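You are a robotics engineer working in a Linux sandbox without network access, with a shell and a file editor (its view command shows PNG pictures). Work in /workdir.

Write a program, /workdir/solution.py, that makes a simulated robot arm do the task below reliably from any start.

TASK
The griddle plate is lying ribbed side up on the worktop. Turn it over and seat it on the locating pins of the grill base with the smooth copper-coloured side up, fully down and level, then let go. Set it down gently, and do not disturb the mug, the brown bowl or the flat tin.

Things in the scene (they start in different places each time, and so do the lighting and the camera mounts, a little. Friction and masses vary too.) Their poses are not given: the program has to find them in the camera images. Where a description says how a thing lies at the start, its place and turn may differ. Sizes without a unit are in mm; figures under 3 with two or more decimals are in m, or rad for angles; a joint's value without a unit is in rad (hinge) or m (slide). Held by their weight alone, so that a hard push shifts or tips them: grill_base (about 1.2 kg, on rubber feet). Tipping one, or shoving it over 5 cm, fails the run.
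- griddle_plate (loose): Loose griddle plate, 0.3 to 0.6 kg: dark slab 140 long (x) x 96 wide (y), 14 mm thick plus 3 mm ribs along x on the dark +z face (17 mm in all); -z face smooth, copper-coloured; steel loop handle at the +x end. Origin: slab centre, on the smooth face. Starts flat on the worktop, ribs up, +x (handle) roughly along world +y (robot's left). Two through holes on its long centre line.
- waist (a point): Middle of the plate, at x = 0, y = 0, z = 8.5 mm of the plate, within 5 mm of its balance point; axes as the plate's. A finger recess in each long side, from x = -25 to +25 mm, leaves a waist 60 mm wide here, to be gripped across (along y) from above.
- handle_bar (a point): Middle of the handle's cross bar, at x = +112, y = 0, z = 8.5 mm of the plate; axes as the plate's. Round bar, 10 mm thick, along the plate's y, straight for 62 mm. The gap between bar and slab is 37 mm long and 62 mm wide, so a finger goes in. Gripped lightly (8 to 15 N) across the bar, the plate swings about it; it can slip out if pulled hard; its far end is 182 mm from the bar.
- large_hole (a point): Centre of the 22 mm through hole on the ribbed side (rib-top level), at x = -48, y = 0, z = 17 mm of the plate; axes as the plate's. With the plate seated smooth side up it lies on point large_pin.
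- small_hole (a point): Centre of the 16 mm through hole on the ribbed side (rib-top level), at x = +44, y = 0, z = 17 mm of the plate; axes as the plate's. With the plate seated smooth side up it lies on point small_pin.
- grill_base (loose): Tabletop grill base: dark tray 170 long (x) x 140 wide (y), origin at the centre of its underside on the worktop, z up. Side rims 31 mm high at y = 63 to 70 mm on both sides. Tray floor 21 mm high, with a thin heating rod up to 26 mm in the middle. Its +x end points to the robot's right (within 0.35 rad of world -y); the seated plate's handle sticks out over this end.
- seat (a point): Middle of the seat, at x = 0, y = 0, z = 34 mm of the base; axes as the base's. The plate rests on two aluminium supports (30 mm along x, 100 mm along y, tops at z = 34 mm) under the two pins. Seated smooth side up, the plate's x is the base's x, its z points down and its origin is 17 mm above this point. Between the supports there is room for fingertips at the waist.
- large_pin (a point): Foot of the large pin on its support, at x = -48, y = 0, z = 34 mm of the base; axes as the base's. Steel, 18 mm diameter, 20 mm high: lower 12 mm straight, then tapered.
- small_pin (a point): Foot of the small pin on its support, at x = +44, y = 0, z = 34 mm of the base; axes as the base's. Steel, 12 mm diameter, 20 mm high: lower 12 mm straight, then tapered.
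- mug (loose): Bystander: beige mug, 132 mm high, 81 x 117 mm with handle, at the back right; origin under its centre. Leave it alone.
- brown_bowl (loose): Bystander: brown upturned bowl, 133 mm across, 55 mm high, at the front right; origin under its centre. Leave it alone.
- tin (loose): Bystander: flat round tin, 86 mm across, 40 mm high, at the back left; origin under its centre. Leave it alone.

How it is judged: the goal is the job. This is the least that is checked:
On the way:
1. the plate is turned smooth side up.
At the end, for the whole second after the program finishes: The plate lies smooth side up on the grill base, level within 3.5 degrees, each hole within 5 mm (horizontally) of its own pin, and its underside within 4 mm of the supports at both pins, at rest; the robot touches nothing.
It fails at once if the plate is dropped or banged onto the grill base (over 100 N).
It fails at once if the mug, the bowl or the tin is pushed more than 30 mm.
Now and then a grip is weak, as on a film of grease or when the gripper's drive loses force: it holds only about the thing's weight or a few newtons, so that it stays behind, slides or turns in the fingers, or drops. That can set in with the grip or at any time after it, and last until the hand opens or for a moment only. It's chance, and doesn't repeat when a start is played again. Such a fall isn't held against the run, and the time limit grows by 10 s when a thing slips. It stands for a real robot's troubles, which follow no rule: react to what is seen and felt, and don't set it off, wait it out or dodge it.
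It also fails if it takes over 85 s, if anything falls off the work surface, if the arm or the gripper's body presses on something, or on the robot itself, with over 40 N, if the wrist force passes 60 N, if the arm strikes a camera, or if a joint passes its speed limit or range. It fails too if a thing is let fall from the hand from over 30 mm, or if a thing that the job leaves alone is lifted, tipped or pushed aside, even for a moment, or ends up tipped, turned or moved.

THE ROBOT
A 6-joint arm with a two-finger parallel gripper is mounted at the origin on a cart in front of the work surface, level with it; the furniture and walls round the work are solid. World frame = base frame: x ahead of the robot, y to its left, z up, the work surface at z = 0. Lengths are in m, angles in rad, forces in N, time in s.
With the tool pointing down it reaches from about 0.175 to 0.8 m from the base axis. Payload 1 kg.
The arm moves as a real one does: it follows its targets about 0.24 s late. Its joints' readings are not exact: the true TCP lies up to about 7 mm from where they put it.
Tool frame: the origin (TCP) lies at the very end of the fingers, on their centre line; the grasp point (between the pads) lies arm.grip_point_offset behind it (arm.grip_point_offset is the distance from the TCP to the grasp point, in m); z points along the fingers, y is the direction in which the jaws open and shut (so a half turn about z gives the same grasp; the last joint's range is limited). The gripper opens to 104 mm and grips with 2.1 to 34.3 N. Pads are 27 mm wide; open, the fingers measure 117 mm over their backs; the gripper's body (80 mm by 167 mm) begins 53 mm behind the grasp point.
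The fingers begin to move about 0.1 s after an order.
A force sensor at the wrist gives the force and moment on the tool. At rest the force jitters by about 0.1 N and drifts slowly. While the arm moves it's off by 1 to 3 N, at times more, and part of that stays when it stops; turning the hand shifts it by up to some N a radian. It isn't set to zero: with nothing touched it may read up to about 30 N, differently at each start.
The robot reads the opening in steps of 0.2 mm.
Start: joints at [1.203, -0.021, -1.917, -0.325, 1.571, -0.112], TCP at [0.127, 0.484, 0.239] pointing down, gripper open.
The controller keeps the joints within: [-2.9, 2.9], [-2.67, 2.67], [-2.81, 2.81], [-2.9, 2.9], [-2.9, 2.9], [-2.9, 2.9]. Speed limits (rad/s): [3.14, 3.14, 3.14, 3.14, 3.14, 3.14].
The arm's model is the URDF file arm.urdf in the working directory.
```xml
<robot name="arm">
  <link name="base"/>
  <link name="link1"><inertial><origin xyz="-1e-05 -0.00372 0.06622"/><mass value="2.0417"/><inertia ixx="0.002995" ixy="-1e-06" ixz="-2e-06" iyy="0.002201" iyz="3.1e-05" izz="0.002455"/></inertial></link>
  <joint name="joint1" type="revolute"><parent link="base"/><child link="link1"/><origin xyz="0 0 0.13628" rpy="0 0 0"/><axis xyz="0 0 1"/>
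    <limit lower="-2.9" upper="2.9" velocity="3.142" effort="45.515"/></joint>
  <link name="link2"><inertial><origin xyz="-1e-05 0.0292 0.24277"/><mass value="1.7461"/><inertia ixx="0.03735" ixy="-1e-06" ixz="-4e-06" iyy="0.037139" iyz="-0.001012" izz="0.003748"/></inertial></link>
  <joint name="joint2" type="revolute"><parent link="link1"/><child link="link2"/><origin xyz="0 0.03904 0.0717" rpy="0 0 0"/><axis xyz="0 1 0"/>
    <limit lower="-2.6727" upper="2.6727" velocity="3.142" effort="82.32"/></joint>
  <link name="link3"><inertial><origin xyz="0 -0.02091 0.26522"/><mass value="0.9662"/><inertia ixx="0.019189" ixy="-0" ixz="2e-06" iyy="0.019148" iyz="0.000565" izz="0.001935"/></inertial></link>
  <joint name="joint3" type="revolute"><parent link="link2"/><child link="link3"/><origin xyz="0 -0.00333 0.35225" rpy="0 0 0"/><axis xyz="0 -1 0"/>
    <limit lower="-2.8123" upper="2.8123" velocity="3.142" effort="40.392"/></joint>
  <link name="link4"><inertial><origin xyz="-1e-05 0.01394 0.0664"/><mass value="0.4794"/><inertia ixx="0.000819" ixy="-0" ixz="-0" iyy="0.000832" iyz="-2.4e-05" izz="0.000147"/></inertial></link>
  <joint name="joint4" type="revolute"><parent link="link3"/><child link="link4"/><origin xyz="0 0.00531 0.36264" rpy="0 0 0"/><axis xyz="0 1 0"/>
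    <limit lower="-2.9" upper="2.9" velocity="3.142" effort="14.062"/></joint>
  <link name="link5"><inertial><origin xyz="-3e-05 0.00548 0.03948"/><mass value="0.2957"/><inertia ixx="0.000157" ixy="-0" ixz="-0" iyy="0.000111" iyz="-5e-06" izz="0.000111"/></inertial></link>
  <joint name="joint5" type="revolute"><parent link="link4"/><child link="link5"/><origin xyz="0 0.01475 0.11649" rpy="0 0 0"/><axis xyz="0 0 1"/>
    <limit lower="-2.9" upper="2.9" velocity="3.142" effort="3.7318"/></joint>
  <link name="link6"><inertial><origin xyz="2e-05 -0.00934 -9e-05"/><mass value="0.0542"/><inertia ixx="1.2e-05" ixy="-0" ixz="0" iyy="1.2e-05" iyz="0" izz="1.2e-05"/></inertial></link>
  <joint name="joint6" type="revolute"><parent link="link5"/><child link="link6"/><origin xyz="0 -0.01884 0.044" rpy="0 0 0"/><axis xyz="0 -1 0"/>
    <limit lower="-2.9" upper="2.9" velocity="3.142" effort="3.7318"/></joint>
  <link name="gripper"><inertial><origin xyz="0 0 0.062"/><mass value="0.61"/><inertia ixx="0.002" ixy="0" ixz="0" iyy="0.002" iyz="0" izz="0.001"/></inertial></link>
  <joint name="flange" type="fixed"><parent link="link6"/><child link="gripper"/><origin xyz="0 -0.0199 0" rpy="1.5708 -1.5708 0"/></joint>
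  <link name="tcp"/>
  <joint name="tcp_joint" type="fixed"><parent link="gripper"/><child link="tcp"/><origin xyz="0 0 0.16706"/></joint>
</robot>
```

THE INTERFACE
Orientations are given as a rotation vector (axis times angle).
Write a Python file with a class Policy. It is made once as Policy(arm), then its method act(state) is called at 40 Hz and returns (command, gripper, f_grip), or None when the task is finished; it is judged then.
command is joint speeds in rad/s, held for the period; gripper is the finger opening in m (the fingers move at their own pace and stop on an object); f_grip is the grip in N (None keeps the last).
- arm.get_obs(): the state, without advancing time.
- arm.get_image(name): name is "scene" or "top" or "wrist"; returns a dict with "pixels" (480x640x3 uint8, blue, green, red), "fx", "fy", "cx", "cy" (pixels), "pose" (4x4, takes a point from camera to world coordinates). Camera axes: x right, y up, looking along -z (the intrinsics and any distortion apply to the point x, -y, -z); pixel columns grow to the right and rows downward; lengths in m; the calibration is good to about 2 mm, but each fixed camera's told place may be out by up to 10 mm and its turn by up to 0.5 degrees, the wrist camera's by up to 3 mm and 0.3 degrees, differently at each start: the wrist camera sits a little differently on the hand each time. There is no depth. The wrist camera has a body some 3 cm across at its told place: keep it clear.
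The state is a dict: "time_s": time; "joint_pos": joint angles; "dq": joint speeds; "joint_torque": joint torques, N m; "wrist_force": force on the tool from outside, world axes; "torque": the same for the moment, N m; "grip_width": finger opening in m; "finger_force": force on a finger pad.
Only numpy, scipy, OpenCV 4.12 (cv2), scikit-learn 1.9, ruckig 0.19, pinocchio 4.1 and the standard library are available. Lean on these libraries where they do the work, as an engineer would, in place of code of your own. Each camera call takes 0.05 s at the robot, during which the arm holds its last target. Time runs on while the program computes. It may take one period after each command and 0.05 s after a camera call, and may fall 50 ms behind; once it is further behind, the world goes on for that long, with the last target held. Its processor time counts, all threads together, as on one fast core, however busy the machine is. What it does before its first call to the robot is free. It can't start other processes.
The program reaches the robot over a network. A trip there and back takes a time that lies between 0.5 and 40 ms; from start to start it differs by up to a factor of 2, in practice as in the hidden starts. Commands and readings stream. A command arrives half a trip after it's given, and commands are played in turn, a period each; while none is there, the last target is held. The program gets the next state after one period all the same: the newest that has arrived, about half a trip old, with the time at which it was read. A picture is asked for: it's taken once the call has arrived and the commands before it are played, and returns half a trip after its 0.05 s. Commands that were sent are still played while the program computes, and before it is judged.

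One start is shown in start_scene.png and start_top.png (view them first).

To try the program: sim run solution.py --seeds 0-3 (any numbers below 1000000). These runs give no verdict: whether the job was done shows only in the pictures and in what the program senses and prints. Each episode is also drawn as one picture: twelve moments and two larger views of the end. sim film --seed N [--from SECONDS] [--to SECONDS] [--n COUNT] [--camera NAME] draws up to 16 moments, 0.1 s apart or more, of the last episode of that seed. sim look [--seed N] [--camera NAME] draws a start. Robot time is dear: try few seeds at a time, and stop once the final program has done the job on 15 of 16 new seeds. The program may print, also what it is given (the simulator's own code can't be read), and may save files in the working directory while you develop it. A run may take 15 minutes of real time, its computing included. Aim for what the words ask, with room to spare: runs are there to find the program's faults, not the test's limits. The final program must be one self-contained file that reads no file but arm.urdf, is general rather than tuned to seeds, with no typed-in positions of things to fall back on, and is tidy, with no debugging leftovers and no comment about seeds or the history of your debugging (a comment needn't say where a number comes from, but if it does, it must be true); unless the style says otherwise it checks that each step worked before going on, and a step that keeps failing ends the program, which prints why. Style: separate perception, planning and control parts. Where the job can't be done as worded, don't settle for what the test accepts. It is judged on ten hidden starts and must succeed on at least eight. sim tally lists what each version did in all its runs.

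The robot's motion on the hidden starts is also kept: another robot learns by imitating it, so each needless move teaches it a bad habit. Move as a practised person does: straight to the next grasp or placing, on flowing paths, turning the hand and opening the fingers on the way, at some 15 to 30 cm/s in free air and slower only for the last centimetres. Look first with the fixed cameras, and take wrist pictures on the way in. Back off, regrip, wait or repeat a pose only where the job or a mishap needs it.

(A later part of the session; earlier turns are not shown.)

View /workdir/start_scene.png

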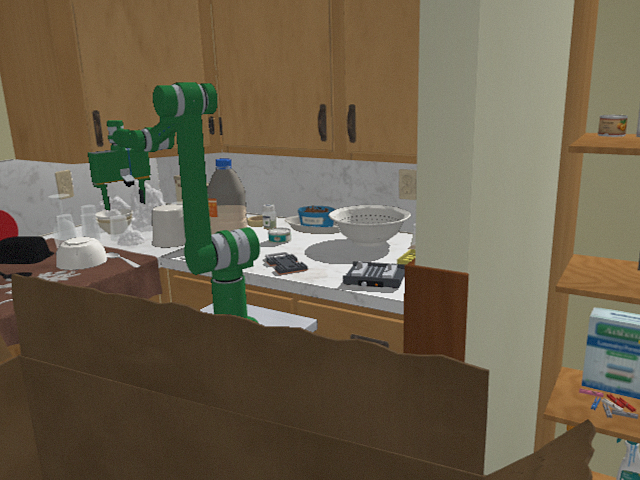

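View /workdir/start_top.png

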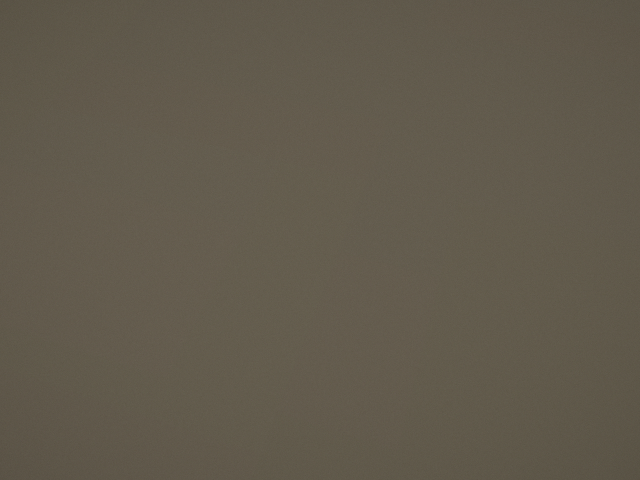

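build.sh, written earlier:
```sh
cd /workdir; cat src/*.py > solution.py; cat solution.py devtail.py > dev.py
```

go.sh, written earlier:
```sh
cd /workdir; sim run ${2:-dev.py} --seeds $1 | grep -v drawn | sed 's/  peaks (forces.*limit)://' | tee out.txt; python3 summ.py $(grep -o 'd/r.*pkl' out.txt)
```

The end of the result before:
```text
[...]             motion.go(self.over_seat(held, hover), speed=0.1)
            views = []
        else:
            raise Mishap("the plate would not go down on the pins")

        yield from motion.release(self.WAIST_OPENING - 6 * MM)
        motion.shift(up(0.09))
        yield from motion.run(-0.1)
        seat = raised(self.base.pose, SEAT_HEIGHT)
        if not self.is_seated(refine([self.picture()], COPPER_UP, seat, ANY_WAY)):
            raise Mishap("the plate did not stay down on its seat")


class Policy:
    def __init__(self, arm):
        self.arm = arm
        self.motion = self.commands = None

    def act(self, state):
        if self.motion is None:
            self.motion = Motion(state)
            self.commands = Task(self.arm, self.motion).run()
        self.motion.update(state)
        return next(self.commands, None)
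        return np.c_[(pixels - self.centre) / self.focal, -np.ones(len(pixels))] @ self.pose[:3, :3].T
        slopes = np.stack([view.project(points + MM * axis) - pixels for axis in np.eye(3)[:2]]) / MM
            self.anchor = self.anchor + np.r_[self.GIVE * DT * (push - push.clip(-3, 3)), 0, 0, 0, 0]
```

```bash
cd /workdir && cat solution.py; sim tally | tail -40
```

```text
"""Turn the griddle plate over and seat it on the pins of the grill base.

The plate is raised by its handle bar, walked over its far end and laid down
on its ribs. It is then taken by the waist and lowered onto the pins.

Parts: geometry, perception, planning, control, and the task that joins them.
"""
from collections import deque
from dataclasses import dataclass

import cv2
import numpy as np
import pinocchio as pin
import ruckig
from scipy.interpolate import PchipInterpolator
from scipy.spatial.transform import Rotation

cv2.setNumThreads(1)

# ---------------------------------------------------------------- geometry
# The pose of a lying thing has its origin under the thing's middle, z up and
# x along the thing's own x, whichever side of it is uppermost.

MM = 1e-3
PLATE_THICKNESS, PLATE_END = 17 * MM, 70 * MM
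BAR = np.array([112, 0, 8.5]) * MM
BAR_WIDTH, WAIST_WIDTH = 10 * MM, 60 * MM
HOLES = ((-48, 11), (44, 8))                 # x and radius, mm
BASE_HALF_SIZE = np.array([85, 70]) * MM
SEAT_HEIGHT, PIN_HEIGHT = 34 * MM, 20 * MM
UPSIDE_DOWN = np.diag([1.0, -1.0, -1.0])


def frame(rotation=np.eye(3), position=(0, 0, 0)):
    pose = np.eye(4)
    pose[:3, :3], pose[:3, 3] = rotation, position
    return pose


def rot_z(angle):
    return pin.exp3(np.array([0.0, 0.0, angle]))


def raised(pose, height):
    return frame(position=(0, 0, height)) @ pose


def apply(pose, points):
    return points @ pose[:3, :3].T + pose[:3, 3]


def yaw_of(pose):
    return np.arctan2(pose[1, 0], pose[0, 0])


def tilt_of(pose):
    return np.arccos(np.clip(pose[2, 2], -1, 1))


def lies_flat(pose):
    return tilt_of(pose) < np.radians(2.5) and pose[2, 3] < 15 * MM


def wrap(angle):
    return (angle + np.pi) % (2 * np.pi) - np.pi


def block(xs, ys, zs):
    """Corners of a box given by its ranges in mm."""
    return np.array([(x, y, z) for x in xs for y in ys for z in zs]) * MM


# -------------------------------------------------------------- perception

BRIGHTNESS, COPPER = 0, 1                             # feature channels of a View
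WORKTOP = np.array([[0.33, -0.42], [0.80, 0.55]])     # corners of the area that is searched
START_YAWS = np.pi / 2 + np.linspace(-0.72, 0.72, 13)
BASE_YAWS = -np.pi / 2 + np.linspace(-0.42, 0.42, 8)
ALL_YAWS = np.linspace(-np.pi, np.pi, 42, endpoint=False)

# How far a pose may lie from its guess: x, y, z and the turns about them.
ON_WORKTOP = np.array([0.02, 0.02, 0.004, 0.004, 0.004, 0.2])
ANY_WAY = np.array([0.02, 0.02, 0.03, 0.3, 0.3, 0.2])
LEANING = np.array([0.02, 0.02, 0.004, 0.05, 0.05, 0.2])
IN_HAND = np.array([0.005, 0.005, 0.005, 0.03, 0.03, 0.03])
SEEN_BEFORE = np.array([0.008, 0.008, 0.002, 0.002, 0.002, 0.02])


class View:
    """A picture with its camera model and its feature channels."""

    def __init__(self, image, correction=np.eye(4)):
        self.pose = image["pose"] @ correction
        self.eye = self.pose[:3, 3]
        self.pixels = image["pixels"]
        self.focal = np.array([image["fx"], -image["fy"]])
        self.centre = np.array([image["cx"], image["cy"]])
        blue, green, red = cv2.split(
            cv2.GaussianBlur(image["pixels"].astype(np.float32), (3, 3), 0.6) + 6)
        self.channels = [cv2.log(blue + green + red), np.clip(cv2.log(red / blue), 0.1, 0.7)]
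        robot = (green > 1.25 * red) & (green > 1.15 * blue)
        self.hidden = cv2.dilate(robot.astype(np.uint8), np.ones((5, 5), np.uint8))

    def project(self, points):
        local = (points - self.eye) @ self.pose[:3, :3]
        return self.centre + self.focal * local[..., :2] / np.maximum(-local[..., 2:], 1e-3)

    def rays(self, pixels):
        """World directions through the given pixels."""
        return np.c_[(pixels - self.centre) / self.focal, -np.ones(len(pixels))] @ self.pose[:3, :3].T

    def hide(self, pose, blocks):
        """Ignore whatever lies behind these blocks."""
        for corners in blocks:
            hull = cv2.convexHull(self.project(apply(pose, corners)).astype(np.int32))
            cv2.fillConvexPoly(self.hidden, hull, 1)

    def sample(self, channel, pixels):
        return cv2.remap(self.channels[channel], pixels.astype(np.float32), None,
                         cv2.INTER_LINEAR, borderMode=cv2.BORDER_REPLICATE)

    def visible(self, pixels):
        return cv2.remap(self.hidden, pixels.astype(np.float32), None, cv2.INTER_NEAREST,
                         borderMode=cv2.BORDER_CONSTANT, borderValue=1) == 0


def wall(corners, heights, channel, sign, closed=True, grey=False):
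    """Edge samples along an upright wall whose material lies to the left.

    A row holds x, y, the outward normal, the wall's lower and upper height, the
    feature channel, the sign of its step outwards on the worktop, and whether it
    is mid grey, so that the sign turns over a dark thing. Arguments are in mm.
    """
    corners = np.array(corners, float)
    sides = list(zip(corners, np.roll(corners, -1, axis=0)))
    rows = []
    for a, b in sides if closed else sides[:-1]:
        length = np.linalg.norm(b - a)
        count = max(1, int(length / 3))
        normal = np.array([b[1] - a[1], a[0] - b[0]]) / length
        for k in range(count):
            point = a + (b - a) * (k + 1) / (count + 1)
            rows.append([*point * MM, *normal, *np.array(heights) * MM, channel, sign, grey])
    return np.array(rows)


@dataclass
class Shape:
    """The outline of a thing, as edge samples."""
    edges: np.ndarray
    height: float          # level of most of the outline

    def silhouette(self, pose, eye):
        """World points and normals of the outline as it is seen from eye."""
        places, normals, lower, upper = np.hsplit(self.edges[:, :6], [2, 4, 5])
        local_eye = (eye - pose[:3, 3]) @ pose[:3, :3]
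        facing = np.sum(normals * (local_eye[:2] - places), axis=1, keepdims=True) > 0
        return apply(pose, np.c_[places, np.where(facing, lower, upper)]), normals @ pose[:3, :2].T


def plate_shape(copper_up):
    side = [(-70, -48), (-25, -48), (-25, -30), (25, -30), (25, -48), (70, -48)]
    turn = np.linspace(0, -2 * np.pi, 24, endpoint=False)
    outlines = [side + [(-x, -y) for x, y in side]]
    outlines += [np.c_[x + radius * np.cos(turn), radius * np.sin(turn)] for x, radius in HOLES]
    look = ((14, 17), COPPER, -1) if copper_up else ((0, 14), BRIGHTNESS, 1)
    outer = [(74, -41), (110, -41), (117, -34), (117, 34), (110, 41), (74, 41)]
    inner = [(74, 31), (107, 31), (107, -31), (74, -31)]
    walls = [wall(outline, *look) for outline in outlines]
    walls += [wall(line, (8, 9), BRIGHTNESS, 1, closed=False, grey=True) for line in (outer, inner)]
    return Shape(np.vstack(walls), (16 if copper_up else 10) * MM)


def base_shape():
    support = np.array([(-14.7, -49.7), (14.7, -49.7), (14.7, 49.7), (-14.7, 49.7)])
    walls = [wall(support + (x, 0), (31, 33.5), BRIGHTNESS, -1) for x, _ in HOLES]
    # The middle of one rim is left out: the control panel sticks out there.
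    rims = [[(83, 70), (-83, 70)], [(-83, -70), (-38, -70)], [(38, -70), (83, -70)]]
    ends = [[(85, -60), (85, 60)], [(-85, 60), (-85, -60)]]
    walls += [wall(line, (3, 28.5), BRIGHTNESS, 1, closed=False) for line in rims]
    walls += [wall(line, (4, 17), BRIGHTNESS, 1, closed=False) for line in ends]
    return Shape(np.vstack(walls), 28 * MM)


RIBS_UP, COPPER_UP, BASE = plate_shape(False), plate_shape(True), base_shape()
PLATE_BLOCKS = [block(xs, ys, (0, 17)) for xs, ys in (
    ((-71, -24), (-49, 49)), ((-25, 25), (-31, 31)), ((24, 71), (-49, 49)),
    ((70, 118), (-42, -30)), ((70, 118), (30, 42)), ((106, 118), (-42, 42)))]


def sideways_correction(view, mount):
    """Shift of the wrist camera that makes the open fingers lie evenly about the tool axis."""
    tips = []
    for first, half in zip((0, view.hidden.shape[1] // 2), np.hsplit(view.hidden, 2)):
        _, labels, stats, _ = cv2.connectedComponentsWithStats(half)
        rows, columns = np.nonzero(half * (stats[:, cv2.CC_STAT_AREA] > 300)[labels])
        if not len(rows):
            return np.eye(4)
        tip = rows <= rows.min() + 3
        pixel = np.array([[first + columns[tip].mean(), rows[tip].mean()]])
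        ray = mount[:3, :3] @ view.pose[:3, :3].T @ view.rays(pixel)[0]
        tips.append(mount[:3, 3] - ray * mount[2, 3] / ray[2])
    offset = np.mean(tips, axis=0)[1]
    return frame(position=-offset * mount[1, :3]) if abs(offset) < 5 * MM else np.eye(4)


def bystanders(view):
    """Points on the coloured things that stand on the white worktop."""
    hsv = cv2.cvtColor(cv2.blur(view.pixels, (3, 3)), cv2.COLOR_BGR2HSV)
    coloured = cv2.inRange(hsv, (0, 70, 35), (180, 255, 255)) * (view.hidden == 0)
    rows, columns = np.nonzero(cv2.erode(coloured, np.ones((3, 3), np.uint8))[::3, ::3])
    rays = view.rays(3.0 * np.c_[columns, rows])
    points = view.eye + rays * (20 * MM - view.eye[2]) / rays[:, 2:]
    inside = (points[:, :2] > WORKTOP[0] + [0.05, 0]) & (points[:, :2] < WORKTOP[1])
    return np.unique(points[inside.all(axis=1)].round(2), axis=0)


def pad_blocks(opening):
    half = opening / MM / 2
    return [block((-16, 16), (side * (half - 3), side * (half + 8)), (-45, 2)) for side in (1, -1)]


class PlanView:
    """Edge directions in a picture, seen from straight above, for a coarse search."""
    CELL, HALF = 4 * MM, 34

    def __init__(self, view, shape, area, lift=0.0):
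        self.shape, self.eye, self.lift = shape, view.eye, lift
        self.level = shape.height + lift
        self.channel = int(shape.edges[0, 6])
        margin = self.HALF * self.CELL
        xs, ys = (np.arange(low - margin, high + margin, self.CELL) for low, high in area.T)
        self.xs, self.ys = xs[self.HALF:], ys[self.HALF:]
        grid = np.dstack([*np.meshgrid(xs, ys), np.full((len(ys), len(xs)), self.level)])
        pixels = view.project(grid)
        seen = cv2.erode(view.visible(pixels).astype(np.uint8), np.ones((3, 3), np.uint8))
        plan = cv2.GaussianBlur(view.sample(self.channel, pixels), (3, 3), 0.8)
        slope = np.dstack([cv2.Sobel(plan, cv2.CV_32F, 1, 0), cv2.Sobel(plan, cv2.CV_32F, 0, 1)])
        self.slope = slope * (seen / np.hypot(np.linalg.norm(slope, axis=2), 0.64))[..., None]
        self.middle = grid[seen > 0, :2].mean(axis=0) if seen.any() else area.mean(axis=0)

    def match(self, yaw):
        """Score and pose of the best place for the shape turned by yaw."""
        used = self.shape.edges[:, 6] == self.channel
        eye = self.eye
        points, normals = self.shape.silhouette(frame(rot_z(yaw), (*self.middle, self.lift)), eye)
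        flat = eye + (points - eye) * (self.level - eye[2]) / (points[:, 2:] - eye[2])
        cells = np.rint((flat[used, :2] - self.middle) / self.CELL).astype(int) + self.HALF
        columns, rows = np.clip(cells, 0, 2 * self.HALF).T
        template = np.zeros((2 * self.HALF + 1, 2 * self.HALF + 1, 2), np.float32)
        np.add.at(template, (rows, columns), normals[used, :2] * self.shape.edges[used, 7:8])
        _, score, _, (i, j) = cv2.minMaxLoc(cv2.matchTemplate(self.slope, template, cv2.TM_CCORR))
        return score / used.sum(), frame(rot_z(yaw), (self.xs[i], self.ys[j], self.lift))


@dataclass
class Fit:
    shape: Shape
    pose: np.ndarray
    matched: float         # share of the visible outline that lies on an edge
    seen: float            # share of the outline that is in view

    @property
    def good(self):
        return self.matched > 0.55 and self.seen > 0.25

    @property
    def support(self):
        return self.matched * self.seen


def measure_edges(view, shape, pose, slack):
    """Look along the outline's normals for the nearest clear edge, up to slack away.

    Returns the offsets in pixels, their derivatives by the pose, which samples
    found an edge, which are in view, and the reach of the search in pixels.
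    """
    points, normals = shape.silhouette(pose, view.eye)
    pixels = view.project(points)
    along = view.project(points + 1e-4 * np.cross(pose[:3, 2], normals)) - pixels
    directions = along[:, ::-1] * [-1, 1] / (np.linalg.norm(along, axis=1)[:, None] + 1e-12)
    reach = max(3, round(slack * view.focal[0] / np.linalg.norm(pose[:3, 3] - view.eye)))
    steps = np.arange(-reach - 2, reach + 3)
    lines = pixels[:, None] + steps[:, None] * directions[:, None]
    clear = view.visible(lines)
    profile = np.where(shape.edges[:, 6:7] == COPPER,
                       view.sample(COPPER, lines), view.sample(BRIGHTNESS, lines))
    slope = (profile[:, 2:] - profile[:, :-2]) * shape.edges[:, 7:8]
    if not lies_flat(pose):
        slope = np.where(shape.edges[:, 8:] > 0, abs(slope), slope)
    before, here, after = slope[:, :-2], slope[:, 1:-1], slope[:, 2:]
    peak = (here >= before) & (here > after) & (here > 0.1) & clear[:, :-4] & clear[:, 4:]
    merit = peak * np.minimum(here, 0.3) / (1 + (steps[2:-2] / (0.6 * reach)) ** 2)
    best = np.arange(len(pixels)), merit.argmax(axis=1)
    bend = np.minimum(before[best] - 2 * here[best] + after[best], -1e-6)
    offsets = steps[2:-2][best[1]] + np.clip(0.5 * (before[best] - after[best]) / bend, -1, 1)
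    visible = clear[:, reach:reach + 5].all(axis=1)
    shift = np.stack([np.sum((view.project(points + 1e-4 * axis) - pixels) * directions, axis=1)
                      for axis in np.eye(3)], axis=1) / 1e-4
    jacobian = np.c_[shift, np.cross(points - pose[:3, 3], shift)]
    return offsets, jacobian, peak[best] & visible, visible, np.full(len(pixels), reach)


def refine(views, shape, guess, spread, slack=10 * MM):
    """Fit the outline to the edges in the pictures, searching less far with each pass."""
    pose, moved = guess.copy(), np.zeros(6)
    prior = np.diag(1 / np.square(spread))
    for distance in np.geomspace(slack, 1.5 * MM, 8):
        offsets, jacobian, found, visible, reach = map(
            np.concatenate, zip(*(measure_edges(view, shape, pose, distance) for view in views)))
        step = np.zeros(6)
        for scale in (0.5 * reach, 0.3 * reach, 0.2 * reach):
            residual = offsets - jacobian @ step
            weighted = jacobian.T * found / (2 * scale * (1 + (residual / scale) ** 2)) ** 2
            step = np.linalg.solve(weighted @ jacobian + prior, weighted @ offsets - prior @ moved)
        pose = frame(pin.exp3(step[3:]) @ pose[:3, :3], pose[:3, 3] + step[:3])
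        moved += step
    on_edge = found & (abs(offsets - jacobian @ step) < 0.45 * reach)
    return Fit(shape, pose, on_edge.sum() / max(visible.sum(), 1), visible.sum() / len(shape.edges))


def slide_onto_edges(views, shape, guess, extent=16 * MM):
    """The level shift of the guess that puts most of a half-hidden outline on edges."""
    steps = np.arange(-extent, extent + MM, 2 * MM)
    shifts = np.stack(np.meshgrid(steps, steps), axis=-1).reshape(-1, 2)
    votes = np.zeros(len(shifts))
    for view in views:
        points, normals = (part[::2] for part in shape.silhouette(guess, view.eye))
        pixels = view.project(points)
< truncated lines 330-783 >
...mpts")
        except (Failure, Mishap) as reason:
            print(f"Giving up: {reason}.")

    # Looking

    def picture(self):
        view = View(self.arm.get_image("wrist"), self.correction)
        view.hide(self.tool_in(view), pad_blocks(self.motion.state["grip_width"]))
        return view

    def tool_in(self, view):
        return view.pose @ np.linalg.inv(self.mount)

    def find(self, view, shape, yaws, area=WORKTOP):
        fit = yield from self.motion.during(locate(view, shape, yaws, area))
        return fit if fit.good else None

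    def find_again(self, view, fit):
        if not lies_flat(fit.pose):
            again = refine([view], fit.shape, fit.pose, LEANING, slack=7 * MM)
            return again if again.good else None
        yaws = yaw_of(fit.pose) + np.linspace(-0.2, 0.2, 5)
        return (yield from self.find(view, fit.shape, yaws, area=around(fit.pose[:, 3], 0.06)))

    def note_obstacles(self, view):
        self.obstacles = np.vstack([self.obstacles, bystanders(view)])

    def update_base(self, views):
        """Correct the base's pose from pictures in which the plate may hide most of it."""
        guess = slide_onto_edges(views, BASE, self.base.pose)
        yield from self.motion.tick()
        base = refine(views, BASE, guess, SEEN_BEFORE, slack=4 * MM)
        if base.matched > 0.5 and base.seen > 0.1:
            self.base = base

    def find_things(self):
        """Place both things roughly with the scene camera; see the base on the way in."""
        motion = self.motion
        scene = View(self.arm.get_image("scene"))
        fingers = View(self.arm.get_image("wrist"))
        told_mount = np.linalg.inv(motion.tool) @ fingers.pose
        self.correction = sideways_correction(fingers, told_mount)
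        self.mount = told_mount @ self.correction
        self.plate, rough_base = first_impression(scene)
        aims = [(aim, aim[1] + 0.08) for aim in survey_stations()]
        if rough_base:
            aim = rough_base.pose[:3, 3]
            handle_y = bar_grasp(self.plate.pose)[1] if self.plate else aims[0][1]
            eye_y = max(handle_y + 0.04, aim[1] + 0.08)
            aims.insert(0, (aim + [0, 0.25 * (eye_y - aim[1]), 0], eye_y))
        for count, (aim, eye_y) in enumerate(aims):
            eye = np.array([min(aim[0] - 0.06, 0.48), eye_y, EYE_HEIGHT])
            motion.go(viewpoint(self.mount, eye, aim, 0.0))
            if self.plate and count == 0:
                yield from motion.run(0.4)
                motion.go(self.above_handle())
                yield from motion.wait(0.4)
            else:
                yield from motion.run(0.1)
            view = self.picture()
            if rough_base and count == 0:
                self.base = yield from self.find_again(view, rough_base)
            self.base = self.base or (yield from self.find(view, BASE, BASE_YAWS))
            self.plate = self.plate or (yield from self.find(view, RIBS_UP, START_YAWS))
            self.note_obstacles(view)
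            if self.base and self.plate:
                return
        raise Failure(f"the {'plate' if self.base else 'grill base'} is nowhere to be seen")

    def recover(self):
        """Free the hand, back off upwards and find out how the things lie now."""
        motion = self.motion
        motion.guarded, motion.neutral_force = False, None
        motion.stop_at_contact(0.0)
        if motion.held_width:
            yield from self.put_down()
        narrow = motion.state["grip_width"] < self.BAR_OPENING + 5 * MM
        yield from motion.release(self.BAR_OPENING if narrow else self.WAIST_OPENING)
        yaw = motion.goal[3]
        motion.go(np.r_[motion.goal[:2] + rot_z(yaw)[:2, 0] * 0.03, 0.25, yaw, 0, 0])
        yield from motion.run(0.45)
        motion.guarded, motion.opening = True, 0.1
        for aim in [None, *survey_stations()]:
            if aim is not None:
                motion.go(viewpoint(self.mount, aim + [-0.06, 0, EYE_HEIGHT], aim, 0.0))
            yield from motion.run(-0.1)
            if (yield from self.find_fallen_plate(self.picture())):
                return
        raise Failure("the plate is nowhere to be seen")

    def find_fallen_plate(self, view):
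        during, area = self.motion.during, around(self.motion.hand, 0.2)
        fit = yield from during(locate_dropped(view, area))
        if fit.support < 0.5:
            fits = [(yield from during(locate_fallen_back(view, area))),
                    (yield from during(locate(view, RIBS_UP, ALL_YAWS, area)))]
            fit = max(fits, key=lambda fit: fit.support)
        if fit.support < 0.5:
            return False
        if lies_flat(fit.pose):
            flat = frame(rot_z(yaw_of(fit.pose)), fit.pose[:3, 3])
            fit = refine([view], fit.shape, flat, ON_WORKTOP)
        self.wary = self.wary or np.linalg.norm((fit.pose - self.plate.pose)[:3, 3]) > 10 * MM
        self.plate = fit
        view.hide(fit.pose, PLATE_BLOCKS)
        yield from self.update_base([view])
        return True

    def put_down(self):
        """Lower the held plate straight down until it bears on something."""
        motion = self.motion
        free_force = motion.force
        if free_force[2] - motion.free_force[2] > 10.0:
            return
        motion.shift(up(self.base.pose[2, 3] + self.height_error - motion.goal[2]), speed=0.04)
        try:
            yield from motion.run(-0.2, until=lambda: motion.force[2] - free_force[2] > 8.0)
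        except Mishap:
            pass
        motion.stop_at_contact(0.0)

    def is_seated(self, plate):
        error = np.linalg.inv(raised(self.base.pose, SEAT_HEIGHT)) @ plate.pose
        return (plate.shape is COPPER_UP and plate.good and tilt_of(error) < np.radians(3)
                and abs(error[2, 3]) < 6 * MM and np.hypot(*error[:2, 3]) < 10 * MM
                and abs(yaw_of(error)) < 0.1)

    # Turning the plate over

    def above_handle(self):
        """A place from which the camera looks along the plate."""
        grasp = bar_grasp(self.plate.pose)
        sense = np.sign(rot_z(grasp[3])[:, 1] @ self.plate.pose[:3, 0])
        return grasp + [0, 0, 0.16, 0, 0, -0.22 * sense]

    def take_bar(self):
        motion = self.motion
        motion.go(self.above_handle())
        yield from motion.run(0.3)
        clearance = 45 * MM if self.wary else 4 * MM
        motion.go(bar_grasp(self.plate.pose) + up(clearance), speed=0.16)
        yield from motion.wait(0.3)
        view = self.picture()
        motion.opening = self.NARROW_OPENING if self.wary else self.BAR_OPENING
        fit = yield from self.find_again(view, self.plate)
        if not fit:
            raise Mishap("the plate was not where it had been seen")
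        self.plate = fit
        self.note_obstacles(view)
        grasp = bar_grasp(fit.pose) + up(self.height_error)
        motion.go(grasp + up(clearance), ramp=0.35)
        if self.wary:
            yield from motion.run(0.2)
            motion.go(grasp + up(4 * MM), speed=0.035, ramp=0.2)

        # On the worktop the bar lies so low that the fingertips have to feel their way down.
        flat = lies_flat(fit.pose)
        touched = yield from motion.run(0.15, until=lambda: motion.fingers_touch)
        if not touched:
            motion.shift(up(-14 * MM if flat else -7 * MM), speed=0.012, ramp=0.15)
            touched = yield from motion.run(-0.2, until=lambda: motion.fingers_touch)
        if touched:
            motion.stop_at_contact(1.2 * MM)
            if motion.hand[2] - grasp[2] > 7 * MM:
                raise Mishap("the fingers landed on something beside the handle bar")
        if flat:
            self.height_error += motion.hand[2] - grasp[2]
            self.lowest = motion.goal[2]
        yield from motion.close_on(BAR_WIDTH, self.BAR_FORCE)

    def turn_over(self):
        motion = self.motion
        yield from self.take_bar()
        self.wary = False
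        plan = TurnOver(self.plate.pose, self.base.pose, self.obstacles)
        motion.follow(plan.path, speed=0.18, ramp=0.55)
        motion.shift(up(self.lowest - motion.goal[2]), ramp=1.0)
        yield from motion.run(-0.15)
        yield from motion.release(self.BAR_OPENING)
        self.plate = Fit(COPPER_UP, plan.landing, 1.0, 1.0)
        motion.shift(up(self.CLEAR_HEIGHT + 10 * MM), ramp=0.35)
        yield from motion.wait(0.25)

    # Seating the plate

    def take_waist(self):
        """Grip the plate across its waist; returns its pose in the tool frame."""
        motion = self.motion
        grip = waist_grip(self.plate.pose, self.base.pose, motion.goal[3])
        motion.go(hand_coordinates(self.plate.pose @ raised(grip, self.CLEAR_HEIGHT + 10 * MM)))
        yield from motion.wait(0.15)
        motion.opening = self.WAIST_OPENING
        yield from motion.run(0.05)
        fit = yield from self.find_again(self.picture(), self.plate)
        if not fit:
            raise Mishap("the plate was not lying copper side up where it should")
        self.plate = fit
        if lies_flat(fit.pose):
            self.base.pose[2, 3] = fit.pose[2, 3]
        grasp = hand_coordinates(fit.pose @ grip) + up(self.height_error)
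        above = hand_coordinates(fit.pose @ raised(grip, self.CLEAR_HEIGHT + 10 * MM))
        motion.go(above, ramp=0.3)
        motion.go(grasp, speed=0.05 if self.wary else 0.15)
        if (yield from motion.run(-0.15, until=lambda: motion.fingers_touch)):
            motion.stop_at_contact(1 * MM)
            if motion.hand[2] - grasp[2] > 10 * MM:
                raise Mishap("the fingers landed on something beside the waist")
        yield from motion.close_on(WAIST_WIDTH, self.WAIST_FORCE)
        return np.linalg.inv(raised(motion.tool, -self.height_error)) @ fit.pose

    def look_past_plate(self, views, held):
        """Measure the held plate and the base in one picture; returns the new held pose."""
        motion = self.motion
        view = self.picture()
        tool = self.tool_in(view)
        plate = refine([view], COPPER_UP, tool @ held, IN_HAND)
        if not plate.good:
            yield from motion.tick()
            plate = refine([view], COPPER_UP, tool @ held, ANY_WAY, slack=20 * MM)
        if not plate.good:
            raise Mishap("the plate moved in the fingers")
        held = np.linalg.inv(tool) @ plate.pose
        view.hide(plate.pose, PLATE_BLOCKS)
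        views.append(view)
        yield from motion.tick()
        yield from self.update_base(views)
        return held

    def over_seat(self, held, height):
        return hand_coordinates(raised(self.base.pose, SEAT_HEIGHT + height) @ np.linalg.inv(held))

    def lower_onto_pins(self, held):
        """Lower until the plate bears on something; returns its height over the seat."""
        motion = self.motion
        free_force, seat_level = motion.force, self.over_seat(held, 0.0)[2]

        def bears():
            height = motion.hand[2] - seat_level
            return motion.force[2] - free_force[2] > np.interp(height, [2 * MM, 8 * MM], [5, 14])

        motion.neutral_force = free_force
        motion.shift(up(seat_level + 3 * MM - motion.goal[2]), speed=0.032, ramp=0.25)
        if not (yield from motion.run(0.2, until=bears)):
            motion.shift(up(-10 * MM), speed=0.014, ramp=0.2)
            yield from motion.run(-0.2, until=bears)
        motion.neutral_force = None
        motion.stop_at_contact(0.0)
        return motion.hand[2] - seat_level

    def seat(self):
        motion = self.motion
        held = yield from self.take_waist()
        carry, hover = self.CLEAR_HEIGHT - SEAT_HEIGHT, PIN_HEIGHT + 9 * MM
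        on_base = gap_to_base(self.plate.pose, self.base.pose) < 20 * MM
        motion.shift(up(max(self.over_seat(held, carry)[2] - motion.goal[2], 30 * MM)))
        yield from motion.run(0.15 if on_base else 0.4)
        motion.go(self.over_seat(held, carry), speed=0.25)
        yield from motion.run(0.2)

        views = []
        held = yield from self.look_past_plate(views, held)
        motion.go(self.over_seat(held, hover), ramp=0.3)
        for _ in range(3):
            yield from motion.run(-0.1)
            held = yield from self.look_past_plate(views, held)
            motion.go(self.over_seat(held, hover) - motion.droop * [1, 1, 0, 1, 0, 0], ramp=0.25)
            if (yield from self.lower_onto_pins(held)) < 6 * MM:
                break
            print("The holes missed the pins.")
            motion.go(self.over_seat(held, hover), speed=0.1)
            views = []
        else:
            raise Mishap("the plate would not go down on the pins")

        yield from motion.release(self.WAIST_OPENING - 6 * MM)
        motion.shift(up(0.09))
        yield from motion.run(-0.1)
        seat = raised(self.base.pose, SEAT_HEIGHT)
        if not self.is_seated(refine([self.picture()], COPPER_UP, seat, ANY_WAY)):
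            raise Mishap("the plate did not stay down on its seat")


class Policy:
    def __init__(self, arm):
        self.arm = arm
        self.motion = self.commands = None

    def act(self, state):
        if self.motion is None:
            self.motion = Motion(state)
            self.commands = Task(self.arm, self.motion).run()
        self.motion.update(state)
        return next(self.commands, None)
versions 1-4: 5 runs
version 5, dev.py: 2 runs, on seeds 0-1; peak wrist force 22 N, highest fall 27 mm, largest shift of a thing to be left alone 0 mm
version 6, dev.py: 4 runs, on seeds 0-3; peak wrist force 23 N, highest fall 1 mm, largest shift of a thing to be left alone 0 mm
version 7, dev.py: 6 runs, on seeds 4-9; peak wrist force 21 N, highest fall 0 mm, largest shift of a thing to be left alone 0 mm
version 8, dev_peek.py: 3 runs, on seeds 4,6,13; peak wrist force 12 N, highest fall 0 mm, largest shift of a thing to be left alone 0 mm
version 9, dev_inj.py: 1 runs, on seeds 3; peak wrist force 15 N, highest fall 10 mm, largest shift of a thing to be left alone 0 mm
version 10, dev_inj.py: 1 runs, on seeds 2; peak wrist force 12 N, highest fall 0 mm, largest shift of a thing to be left alone 0 mm
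version 11, dev_inj.py: 1 runs, on seeds 5; peak wrist force 15 N, highest fall 16 mm, largest shift of a thing to be left alone 0 mm
version 12, dev_inj.py: 1 runs, on seeds 8; peak wrist force 13 N, highest fall 37 mm, largest shift of a thing to be left alone 0 mm
version 13, dev_inj.py: 2 runs, on seeds 3,6; peak wrist force 51 N, highest fall 20 mm, largest shift of a thing to be left alone 21 mm
version 14, dev_inj.py: 1 runs, on seeds 1; peak wrist force 13 N, highest fall 58 mm, largest shift of a thing to be left alone 0 mm
version 15, dev_inj.py: 1 runs, on seeds 0; peak wrist force 6 N, highest fall 13 mm, largest shift of a thing to be left alone 0 mm
version 16, dev_inj.py: 3 runs, on seeds 3,5-6; peak wrist force 16 N, highest fall 20 mm, largest shift of a thing to be left alone 6 mm
The program as it stands hasn't run.
```

```bash
cd /workdir && sed -n 325,560p solution.py
```

```bash
cd /workdir && sed -n 560,790p solution.py; cat go.sh; cat ed.py
```

```text
    shifts = np.stack(np.meshgrid(steps, steps), axis=-1).reshape(-1, 2)
    votes = np.zeros(len(shifts))
    for view in views:
        points, normals = (part[::2] for part in shape.silhouette(guess, view.eye))
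        pixels = view.project(points)
        outward = view.project(points + 1.3 * MM * normals) - pixels
        slopes = np.stack([view.project(points + MM * axis) - pixels for axis in np.eye(3)[:2]]) / MM
        moved = pixels + np.tensordot(shifts, slopes, 1)
        outside, inside = moved + outward, moved - outward
        step = view.sample(BRIGHTNESS, outside) - view.sample(BRIGHTNESS, inside)
        clear = view.visible(outside) & view.visible(inside)
        votes += np.sum(clear * (np.clip(step * shape.edges[::2, 7], 0, 0.4) - 0.1), axis=1)
    return frame(position=(*shifts[votes.argmax()], 0)) @ guess


def around(point, distance):
    return np.clip(point[:2] + np.array([[-distance], [distance]]), *WORKTOP)


def best_matches(view, shape, yaws, area, count, lift=0.0):
    """The best coarse poses. Like the searches below, yields between pieces of work."""
    plan = PlanView(view, shape, area, lift)
    matches = []
    for number, yaw in enumerate(yaws):
        if number % (3 if area is WORKTOP else 6) == 0:
            yield
        matches.append(plan.match(yaw))
    matches.sort(key=lambda match: -match[0])
    return [pose for _, pose in matches[:count]]


def best_fit(view, shape, guesses, spread):
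    fits = []
    for guess in guesses:
        yield
        fit = refine([view], shape, guess, spread)
        fits.append(refine([view], shape, fit.pose, spread, slack=5 * MM))
    return max(fits, key=lambda fit: fit.support)


def locate(view, shape, yaws, area=WORKTOP):
    """Find a thing that lies flat on the worktop."""
    guess, = yield from best_matches(view, shape, yaws, area, 1)
    yield
    return refine([view], shape, guess, ON_WORKTOP)


def locate_dropped(view, area):
    """Find the plate copper side up, turned any way and perhaps askew on the base."""
    guesses = []
    for lift in (0.0, 0.035):
        guesses += yield from best_matches(view, COPPER_UP, ALL_YAWS, area, 2, lift)
    guesses += [guess @ frame(rot_z(np.pi)) for guess in guesses]
    return (yield from best_fit(view, COPPER_UP, guesses, ANY_WAY))


def locate_fallen_back(view, area):
    """Find the plate ribs up, its far end on the worktop and its handle perhaps on the base."""
    to_end = frame(position=(-PLATE_END, 0, 0))
    leans = [to_end @ frame(pin.exp3(np.array([0, -angle, 0]))) @ np.linalg.inv(to_end)
             for angle in np.radians([0, 7, 13, 19])]
    flat = yield from best_matches(view, RIBS_UP, START_YAWS, area, 3)
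    return (yield from best_fit(view, RIBS_UP, [pose @ lean for pose in flat for lean in leans],
                                LEANING))


def finish(work):
    """Run a generator to its end and return its result."""
    while True:
        try:
            next(work)
        except StopIteration as done:
            return done.value


def first_impression(scene):
    """Rough Fits of plate and base in the distant scene picture; None for a hidden one."""
    fits = [finish(locate(scene, RIBS_UP, START_YAWS)), finish(locate(scene, BASE, BASE_YAWS))]
    if np.linalg.norm(fits[0].pose[:2, 3] - fits[1].pose[:2, 3]) < 0.15:
        min(fits, key=lambda fit: fit.matched).matched = 0.0
    return [fit if fit.matched > 0.4 else None for fit in fits]



# ---------------------------------------------------------------- planning
# The hand's place is given as x, y, z, yaw, pitch, roll. With no turn the
# fingers point down, the jaws open along y and the camera is on the +x side.

EYE_HEIGHT = 0.40
STRIP = (0.40, 0.59)       # x range clear of the worktop's front edge and of the things at the back


def hand_pose(hand):
    return frame(Rotation.from_euler("ZYX", hand[3:]).as_matrix() @ UPSIDE_DOWN, hand[:3])


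def hand_coordinates(tool):
    return np.r_[tool[:3, 3], Rotation.from_matrix(tool[:3, :3] @ UPSIDE_DOWN).as_euler("ZYX")]


def up(height):
    return np.array([0, 0, height, 0, 0, 0])


def viewpoint(mount, eye, aim, yaw):
    """Hand place that puts the wrist camera at eye and points it at aim."""
    level = rot_z(yaw) @ UPSIDE_DOWN
    swing = Rotation.align_vectors(aim - eye, level @ -mount[:3, 2])[0]
    rotation = swing.as_matrix() @ level
    return hand_coordinates(frame(rotation, eye - rotation @ mount[:3, 3]))


def survey_stations():
    """Points to look at, from left to right, that cover the worktop."""
    (x0, y0), (x1, y1) = WORKTOP
    return [np.array([(x0 + x1) / 2, y, 0]) for y in np.linspace(y1 - 0.22, y0 + 0.22, 3)]


def bar_grasp(plate):
    """Fingertips astride the handle bar, level with the surface under it."""
    yaw = wrap(yaw_of(plate) - np.pi / 2)
    if abs(yaw) > np.pi / 2:
        yaw = wrap(yaw + np.pi)
    return np.r_[apply(plate, BAR) - [0, 0, BAR[2]], yaw, 0, 0]


def waist_grip(plate, base, hand_yaw):
    """Tool pose in the plate's frame for the grip across the waist.

    Of the two ways round, take the one that the hand is already near, or else
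    the one with the camera in front on the way to the base.
    """
    alignment = np.cos(hand_yaw - yaw_of(plate))
    towards_base = (base[:3, 3] - plate[:3, 3]) @ base[:3, 0]
    side = 0.0 if (alignment if abs(alignment) > 0.7 else towards_base) > 0 else np.pi
    if abs(wrap(yaw_of(plate) + side - np.arctan2(plate[1, 3], plate[0, 3]))) > 2.6:
        side += np.pi
    return frame(rot_z(side) @ UPSIDE_DOWN, (0, 0, 0))


def gap_to_base(plate, base):
    corners = block(np.linspace(-70, 117, 8), np.linspace(-48, 48, 4), [0])
    local = apply(np.linalg.inv(base) @ plate, corners)
    return np.linalg.norm(np.maximum(abs(local[:, :2]) - BASE_HALF_SIZE, 0), axis=1).min()


def gaps_to_points(plate, points):
    local = apply(np.linalg.inv(plate), points)[:, :2]
    outside = local - local.clip(*block((-70, 117), (-48, 48), [0])[[0, -1], :2])
    return np.linalg.norm(outside, axis=1)


class TurnOver:
    """The hand's path that walks the plate over its far end, which stays on the worktop.

    While the plate turns between the pads, the round bar rolls along them by its
    radius per radian, the way it is loaded: out of the hand while it hangs. So
    the hand rolls along with the rising plate, and rolls back while it bears on
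    the standing plate, which takes the bar in deep enough for the way down.
    """
    ANGLES = np.radians([0, 30, 66, 90, 114, 145, 180])
    ROLL = PchipInterpolator(ANGLES, np.radians([0, 24, 42, 18, -10, -8, 0]))
    DEPTH = PchipInterpolator(ANGLES, np.array([8, 7.5, 7, 10, 9.5, 4, 8]) * MM)
    # The arm gives under the load, so the far end trails; the hand leads by that much.
    LEAD = PchipInterpolator(ANGLES, np.array([0, 3, 14, 6, 0, 0, 0]) * MM)
    SLIDE_ENDS = np.radians(68)
    RADIUS = np.hypot(BAR[0] + PLATE_END, BAR[2])
    LEAN = np.arctan2(BAR[2], BAR[0] + PLATE_END)

    def __init__(self, plate, base, obstacles):
        self.far_end = frame(rot_z(yaw_of(plate)), apply(plate, np.array([-PLATE_END, 0, 0])))
        self.along = self.far_end[:3, 0]
        self.sense = np.sign(rot_z(bar_grasp(plate)[3])[:, 1] @ self.along)
        self.first_angle = max(0.0, np.arcsin(plate[2, 0]))
        self.slide = self.choose_slide(base, obstacles[gaps_to_points(plate, obstacles) > 0.02])
        self.landing = self.landing_after(self.slide)

    def landing_after(self, slide):
        return self.far_end @ frame(rot_z(np.pi), (slide - PLATE_THICKNESS - PLATE_END, 0, 0))

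    def choose_slide(self, base, obstacles):
        """How far the far end slides while the plate rises, which sets where it lands.

        The place where the plate lay is known to be free. It lands further on only
        where the strip towards the base is open, or to keep clear of the base.
        """
        in_place = 0.19
        base_ahead = (base[:3, 3] - self.far_end[:3, 3]) @ self.along < 0

        def cost(slide):
            landing = self.landing_after(slide)
            crowding = max(0.0, 0.04 - gap_to_base(landing, base))
            in_strip = (base_ahead and STRIP[0] < apply(landing, BAR)[0] < STRIP[1]
                        and np.all(gaps_to_points(landing, obstacles) > 0.04))
            return 20 * crowding + (slide - in_place if in_strip else abs(slide - in_place))

        return min(np.arange(0.02, 0.28, 0.005), key=cost)

    def place(self, angle):
        if angle < np.pi / 2:
            pivot, bearing = 0.0, angle + self.LEAN
        else:
            pivot, bearing = -PLATE_THICKNESS, angle - self.LEAN
        share = np.clip((angle - self.first_angle) / (self.SLIDE_ENDS - self.first_angle), 0, 1)
        pivot += self.slide * share ** 2 * (3 - 2 * share) + self.LEAD(angle)
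        roll = self.ROLL(angle) - self.ROLL(self.first_angle) * (1 - share)
        depth = self.DEPTH(angle)
        ahead = pivot + self.RADIUS * np.cos(bearing) + depth * np.sin(roll)
        height = self.RADIUS * np.sin(bearing) - depth * np.cos(roll)
        return np.r_[ahead * self.along[:2], height, 0, 0, self.sense * roll]

    def path(self, progress):
        first = self.first_angle
        return self.place(first + progress * (np.pi - first)) - self.place(first)


# ----------------------------------------------------------------- control

DT = 1 / 40


class Mishap(Exception):
    """A step went wrong; the job may go on after a fresh look."""


class Failure(Exception):
    """The job cannot be finished."""


class Kinematics:
    def __init__(self):
        self.model = pin.buildModelFromUrdf("arm.urdf")
        self.data = self.model.createData()
        self.tcp = self.model.getFrameId("tcp")

    def forward(self, joints):
```

```text
    def forward(self, joints):
        pin.framesForwardKinematics(self.model, self.data, joints)
        return self.data.oMf[self.tcp].homogeneous

    def inverse(self, pose, joints):
        for _ in range(3):
            now = self.forward(joints)
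            error = np.r_[pose[:3, 3] - now[:3, 3], pin.log3(pose[:3, :3] @ now[:3, :3].T)]
            jacobian = pin.computeFrameJacobian(self.model, self.data, joints, self.tcp,
                                                pin.LOCAL_WORLD_ALIGNED)
            joints = joints + jacobian.T @ np.linalg.solve(
                jacobian @ jacobian.T + 1e-5 * np.eye(6), error)
        return joints


class Stroke:
    """A smooth rest-to-rest displacement of the hand along path(0..1)."""

    def __init__(self, path, speed, turn_rate, ramp):
        steps = np.diff([path(u) for u in np.linspace(0, 1, 17)], axis=0)
        length, turn = (np.linalg.norm(part, axis=1).sum() for part in (steps[:, :3], steps[:, 3:]))
        rate = 1 / max(length / speed, turn / turn_rate, 1e-3)
        request = ruckig.InputParameter(1)
        request.current_position, request.target_position = [0.0], [1.0]
        request.max_velocity, request.max_acceleration = [rate], [2 * rate / ramp]
        request.max_jerk = [4 * rate / ramp ** 2]
        self.timing = ruckig.Trajectory(1)
        ruckig.Ruckig(1).calculate(request, self.timing)
        self.path, self.clock = path, 0.0

    @property
    def remaining(self):
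        return self.timing.duration - self.clock

    @property
    def progress(self):
        return self.timing.at_time(min(self.clock, self.timing.duration))[0][0]

    def offset(self):
        return self.path(self.progress)


class LagModel:
    """Where the hand would be if the arm followed its targets late but exactly."""
    DELAY_TICKS, GAINS = 4, DT / (DT + np.array([0.11, 0.05]))

    def __init__(self, hand):
        self.queue = deque([hand] * self.DELAY_TICKS, maxlen=self.DELAY_TICKS)
        self.stage = self.hand = hand

    def advance(self, target):
        self.queue.append(target)
        self.stage = self.stage + self.GAINS[0] * (self.queue[0] - self.stage)
        self.hand = self.hand + self.GAINS[1] * (self.stage - self.hand)


class Motion:
    """Drives the hand along overlapping strokes, which add up to one flowing path.

    Methods that take time are generators of robot commands.
    """
    JOINT_SPEED, JOINT_RANGE = 2.4, np.array([2.85, 2.62, 2.76, 2.85, 2.85, 2.85])
    FORCE_LIMIT = 35.0
    GIVE = 0.8 * MM                    # speed per newton of sideways push

    def __init__(self, state):
        self.kinematics = Kinematics()
        self.state = state
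        self.joints = np.array(state["joint_pos"])
        self.free_force = self.force
        self.anchor = self.hand
        self.lag = LagModel(self.anchor)
        self.strokes = []
        self.opening, self.grip = state["grip_width"], 10.0
        self.held_width = None
        self.guarded = True
        self.neutral_force = None      # if set, the hand gives way sideways to other forces

    def update(self, state):
        for _ in range(round((state["time_s"] - self.state["time_s"]) / DT)):
            self.lag.advance(self.target)
        self.state = state

    @property
    def force(self):
        return np.array(self.state["wrist_force"])

    @property
    def fingers_touch(self):
        return self.state["finger_force"] > 0.3

    @property
    def tool(self):
        return self.kinematics.forward(np.array(self.state["joint_pos"]))

    @property
    def hand(self):
        return hand_coordinates(self.tool)

    @property
    def droop(self):
        """How far the hand is off its targets, lag aside."""
        return self.hand - self.lag.hand

    @property
    def target(self):
        return self.anchor + sum(stroke.offset() for stroke in self.strokes)

    @property
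    def goal(self):
        return self.anchor + sum(stroke.path(1.0) for stroke in self.strokes)

    @property
    def remaining(self):
        return max((stroke.remaining for stroke in self.strokes), default=0.0)

    def follow(self, path, speed=0.28, turn_rate=1.6, ramp=0.45):
        self.strokes.append(Stroke(path, speed, turn_rate, ramp))

    def shift(self, delta, **pace):
        self.follow(lambda u: u * delta, **pace)

    def go(self, goal, **pace):
        self.shift(goal - self.goal, **pace)

    def halt(self):
        self.anchor, self.strokes = self.target, []

    def stop_at_contact(self, relief):
        """Take back the part of the descent that the arm has not yet carried out."""
        self.halt()
        self.shift(up(max(0.0, self.lag.hand[2] + relief - self.anchor[2])), speed=0.1, ramp=0.05)

    def tick(self):
        if self.held_width and self.state["grip_width"] < 0.5 * self.held_width:
            self.held_width = None
            raise Mishap("the plate slipped out of the hand")
        if self.guarded and np.linalg.norm(self.force - self.free_force) > self.FORCE_LIMIT:
            raise Mishap("the hand ran into something")
        if self.neutral_force is not None:
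            push = (self.force - self.neutral_force)[:2]
            self.anchor = self.anchor + np.r_[self.GIVE * DT * (push - push.clip(-3, 3)), 0, 0, 0, 0]
        for stroke in self.strokes:
            stroke.clock += DT
        self.anchor = self.anchor + sum(s.path(1.0) for s in self.strokes if s.remaining <= 0)
        self.strokes = [s for s in self.strokes if s.remaining > 0]
        wanted = self.kinematics.inverse(hand_pose(self.target), self.joints)
        if np.any(abs(wanted) > self.JOINT_RANGE):
            raise Failure("the hand would have to go beyond the arm's reach")
        speeds = (wanted - self.joints) / DT
        speeds /= max(1.0, abs(speeds).max() / self.JOINT_SPEED)
        self.joints = self.joints + speeds * DT
        yield speeds, self.opening, self.grip

    def wait(self, seconds, until=lambda: False):
        """Let time pass; returns whether the condition cut it short."""
        for _ in range(round(seconds / DT)):
            if until():
                return True
            yield from self.tick()
        return False

    def run(self, overlap=0.0, until=lambda: False):
        """Play the strokes until overlap seconds before their end (after it, if negative)."""
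        return (yield from self.wait(self.remaining - overlap, until))

    def during(self, work):
        """Keep moving while a generator does its pieces of work; returns its result."""
        while True:
            try:
                next(work)
            except StopIteration as done:
                return done.value
            yield from self.tick()

    def close_on(self, width, force):
        self.opening, self.grip = 0.0, force
        yield from self.wait(0.2)
        yield from self.wait(0.6, until=lambda: self.state["grip_width"] < width + 1.5 * MM)
        yield from self.wait(0.1)
        if abs(self.state["grip_width"] - width) > 3 * MM:
            raise Mishap("the fingers did not close on the plate as expected")
        self.held_width = width

    def release(self, opening):
        self.held_width, self.opening = None, opening
        yield from self.wait(0.2)


# -------------------------------------------------------------------- task

class Task:
    ATTEMPTS = 6
    BAR_OPENING, NARROW_OPENING, BAR_FORCE = 28 * MM, 20 * MM, 12.0
    WAIST_OPENING, WAIST_FORCE = 84 * MM, 30.0
    CLEAR_HEIGHT = SEAT_HEIGHT + PIN_HEIGHT + 25 * MM

    def __init__(self, arm, motion):
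        self.arm, self.motion = arm, motion
        self.plate = self.base = None      # Fits
        self.obstacles = np.empty((0, 3))
        self.mount = None                  # wrist camera in the tool frame
        self.correction = None             # of the wrist camera's told pose
        self.wary = False                  # a fallen plate may lie close to other things
        self.height_error = 0.0            # heights as felt less heights as seen
        self.lowest = 0.0                  # target height at which the fingertips clear the worktop

    def run(self):
        try:
            yield from self.find_things()
            for _ in range(self.ATTEMPTS):
                try:
                    if self.plate.shape is RIBS_UP:
                        yield from self.turn_over()
                    yield from self.seat()
                    print("The plate is seated.")
                    return
                except Mishap as mishap:
                    print(f"At {self.motion.state['time_s']:.1f} s {mishap}.")
                    yield from self.recover()
                    if self.is_seated(self.plate):
                        print("The plate is seated.")
                        return
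            raise Failure(f"the plate is not seated after {self.ATTEMPTS} attempts")
        except (Failure, Mishap) as reason:
            print(f"Giving up: {reason}.")

    # Looking

    def picture(self):
        view = View(self.arm.get_image("wrist"), self.correction)
cd /workdir; sim run ${2:-dev.py} --seeds $1 | grep -v drawn | sed 's/  peaks (forces.*limit)://' | tee out.txt; python3 summ.py $(grep -o 'd/r.*pkl' out.txt)

def sub(f,*pairs):
    s=open(f).read()
    for a,b in pairs:
        if isinstance(a,tuple):
            i=s.index(a[0]); j=s.index(a[1],i) if a[1] else len(s); s=s[:i]+b+s[j:]
        else:
            assert s.count(a)==1,(f,a,s.count(a)); s=s.replace(a,b)
    open(f,'w').write(s)
```

```bash
cd /workdir && python3 - <<'E'
from ed import sub
sub('src/b_perc.py',
("""        return np.c_[(pixels - self.centre) / self.focal, -np.ones(len(pixels))] @ self.pose[:3, :3].T
""","""        local = np.c_[(pixels - self.centre) / self.focal, -np.ones(len(pixels))]
        return local @ self.pose[:3, :3].T
"""),
("""        slopes = np.stack([view.project(points + MM * axis) - pixels for axis in np.eye(3)[:2]]) / MM
        moved = pixels + np.tensordot(shifts, slopes, 1)
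""","""        per_mm = np.stack([view.project(points + MM * axis) - pixels for axis in np.eye(3)[:2]])
        moved = pixels + np.tensordot(shifts / MM, per_mm, 1)
"""))
sub('src/c_plan.py',("frame(rot_z(side) @ UPSIDE_DOWN, (0, 0, 0))","frame(rot_z(side) @ UPSIDE_DOWN)"),
("""def viewpoint(mount, eye, aim, yaw):""","def viewpoint(mount, eye, aim):"),
("""    level = rot_z(yaw) @ UPSIDE_DOWN
    swing = Rotation.align_vectors(aim - eye, level @ -mount[:3, 2])[0]
    rotation = swing.as_matrix() @ level
""","""    swing = Rotation.align_vectors(aim - eye, UPSIDE_DOWN @ -mount[:3, 2])[0]
    rotation = swing.as_matrix() @ UPSIDE_DOWN
"""))
sub('src/d_ctrl.py',("""            self.anchor = self.anchor + np.r_[self.GIVE * DT * (push - push.clip(-3, 3)), 0, 0, 0, 0]
""","""            give = self.GIVE * DT * (push - push.clip(-3, 3))
            self.anchor = self.anchor + np.r_[give, 0, 0, 0, 0]
"""))
sub('src/e_task.py',("eye, aim, 0.0))\n            if self.plate and","eye, aim))\n            if self.plate and"),("EYE_HEIGHT], aim, 0.0))","EYE_HEIGHT], aim))"))
s=open('src/b_perc.py').read().rstrip('\n')+'\n'
open('src/b_perc.py','w').write(s)
E
sh build.sh; awk 'length>100' solution.py; grep -n -B4 -- '-- planning' solution.py; python3 -m pyflakes solution.py 2>&1 | head; python3 - <<'E'
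import re,ast,collections
s=open('/workdir/solution.py').read()
t=ast.parse(s)
names=set()
for n in ast.walk(t):
    if isinstance(n,(ast.FunctionDef,ast.ClassDef)): names.add(n.name)
    if isinstance(n,ast.Name) and isinstance(n.ctx,ast.Store): names.add(n.id)
    if isinstance(n,ast.Attribute) and isinstance(n.ctx,ast.Store): names.add(n.attr)
print([n for n in names if len(re.findall(r'\b'+n+r'\b',s))<2])
E
```

```text
404-    if np.linalg.norm(fits[0].pose[:2, 3] - fits[1].pose[:2, 3]) < 0.15:
405-        min(fits, key=lambda fit: fit.matched).matched = 0.0
406-    return [fit if fit.matched > 0.4 else None for fit in fits]
407-
408:# ---------------------------------------------------------------- planning
['Policy', 'max_acceleration', 'max_jerk', 'current_position', 'max_velocity', 'act', 'target_position']
```

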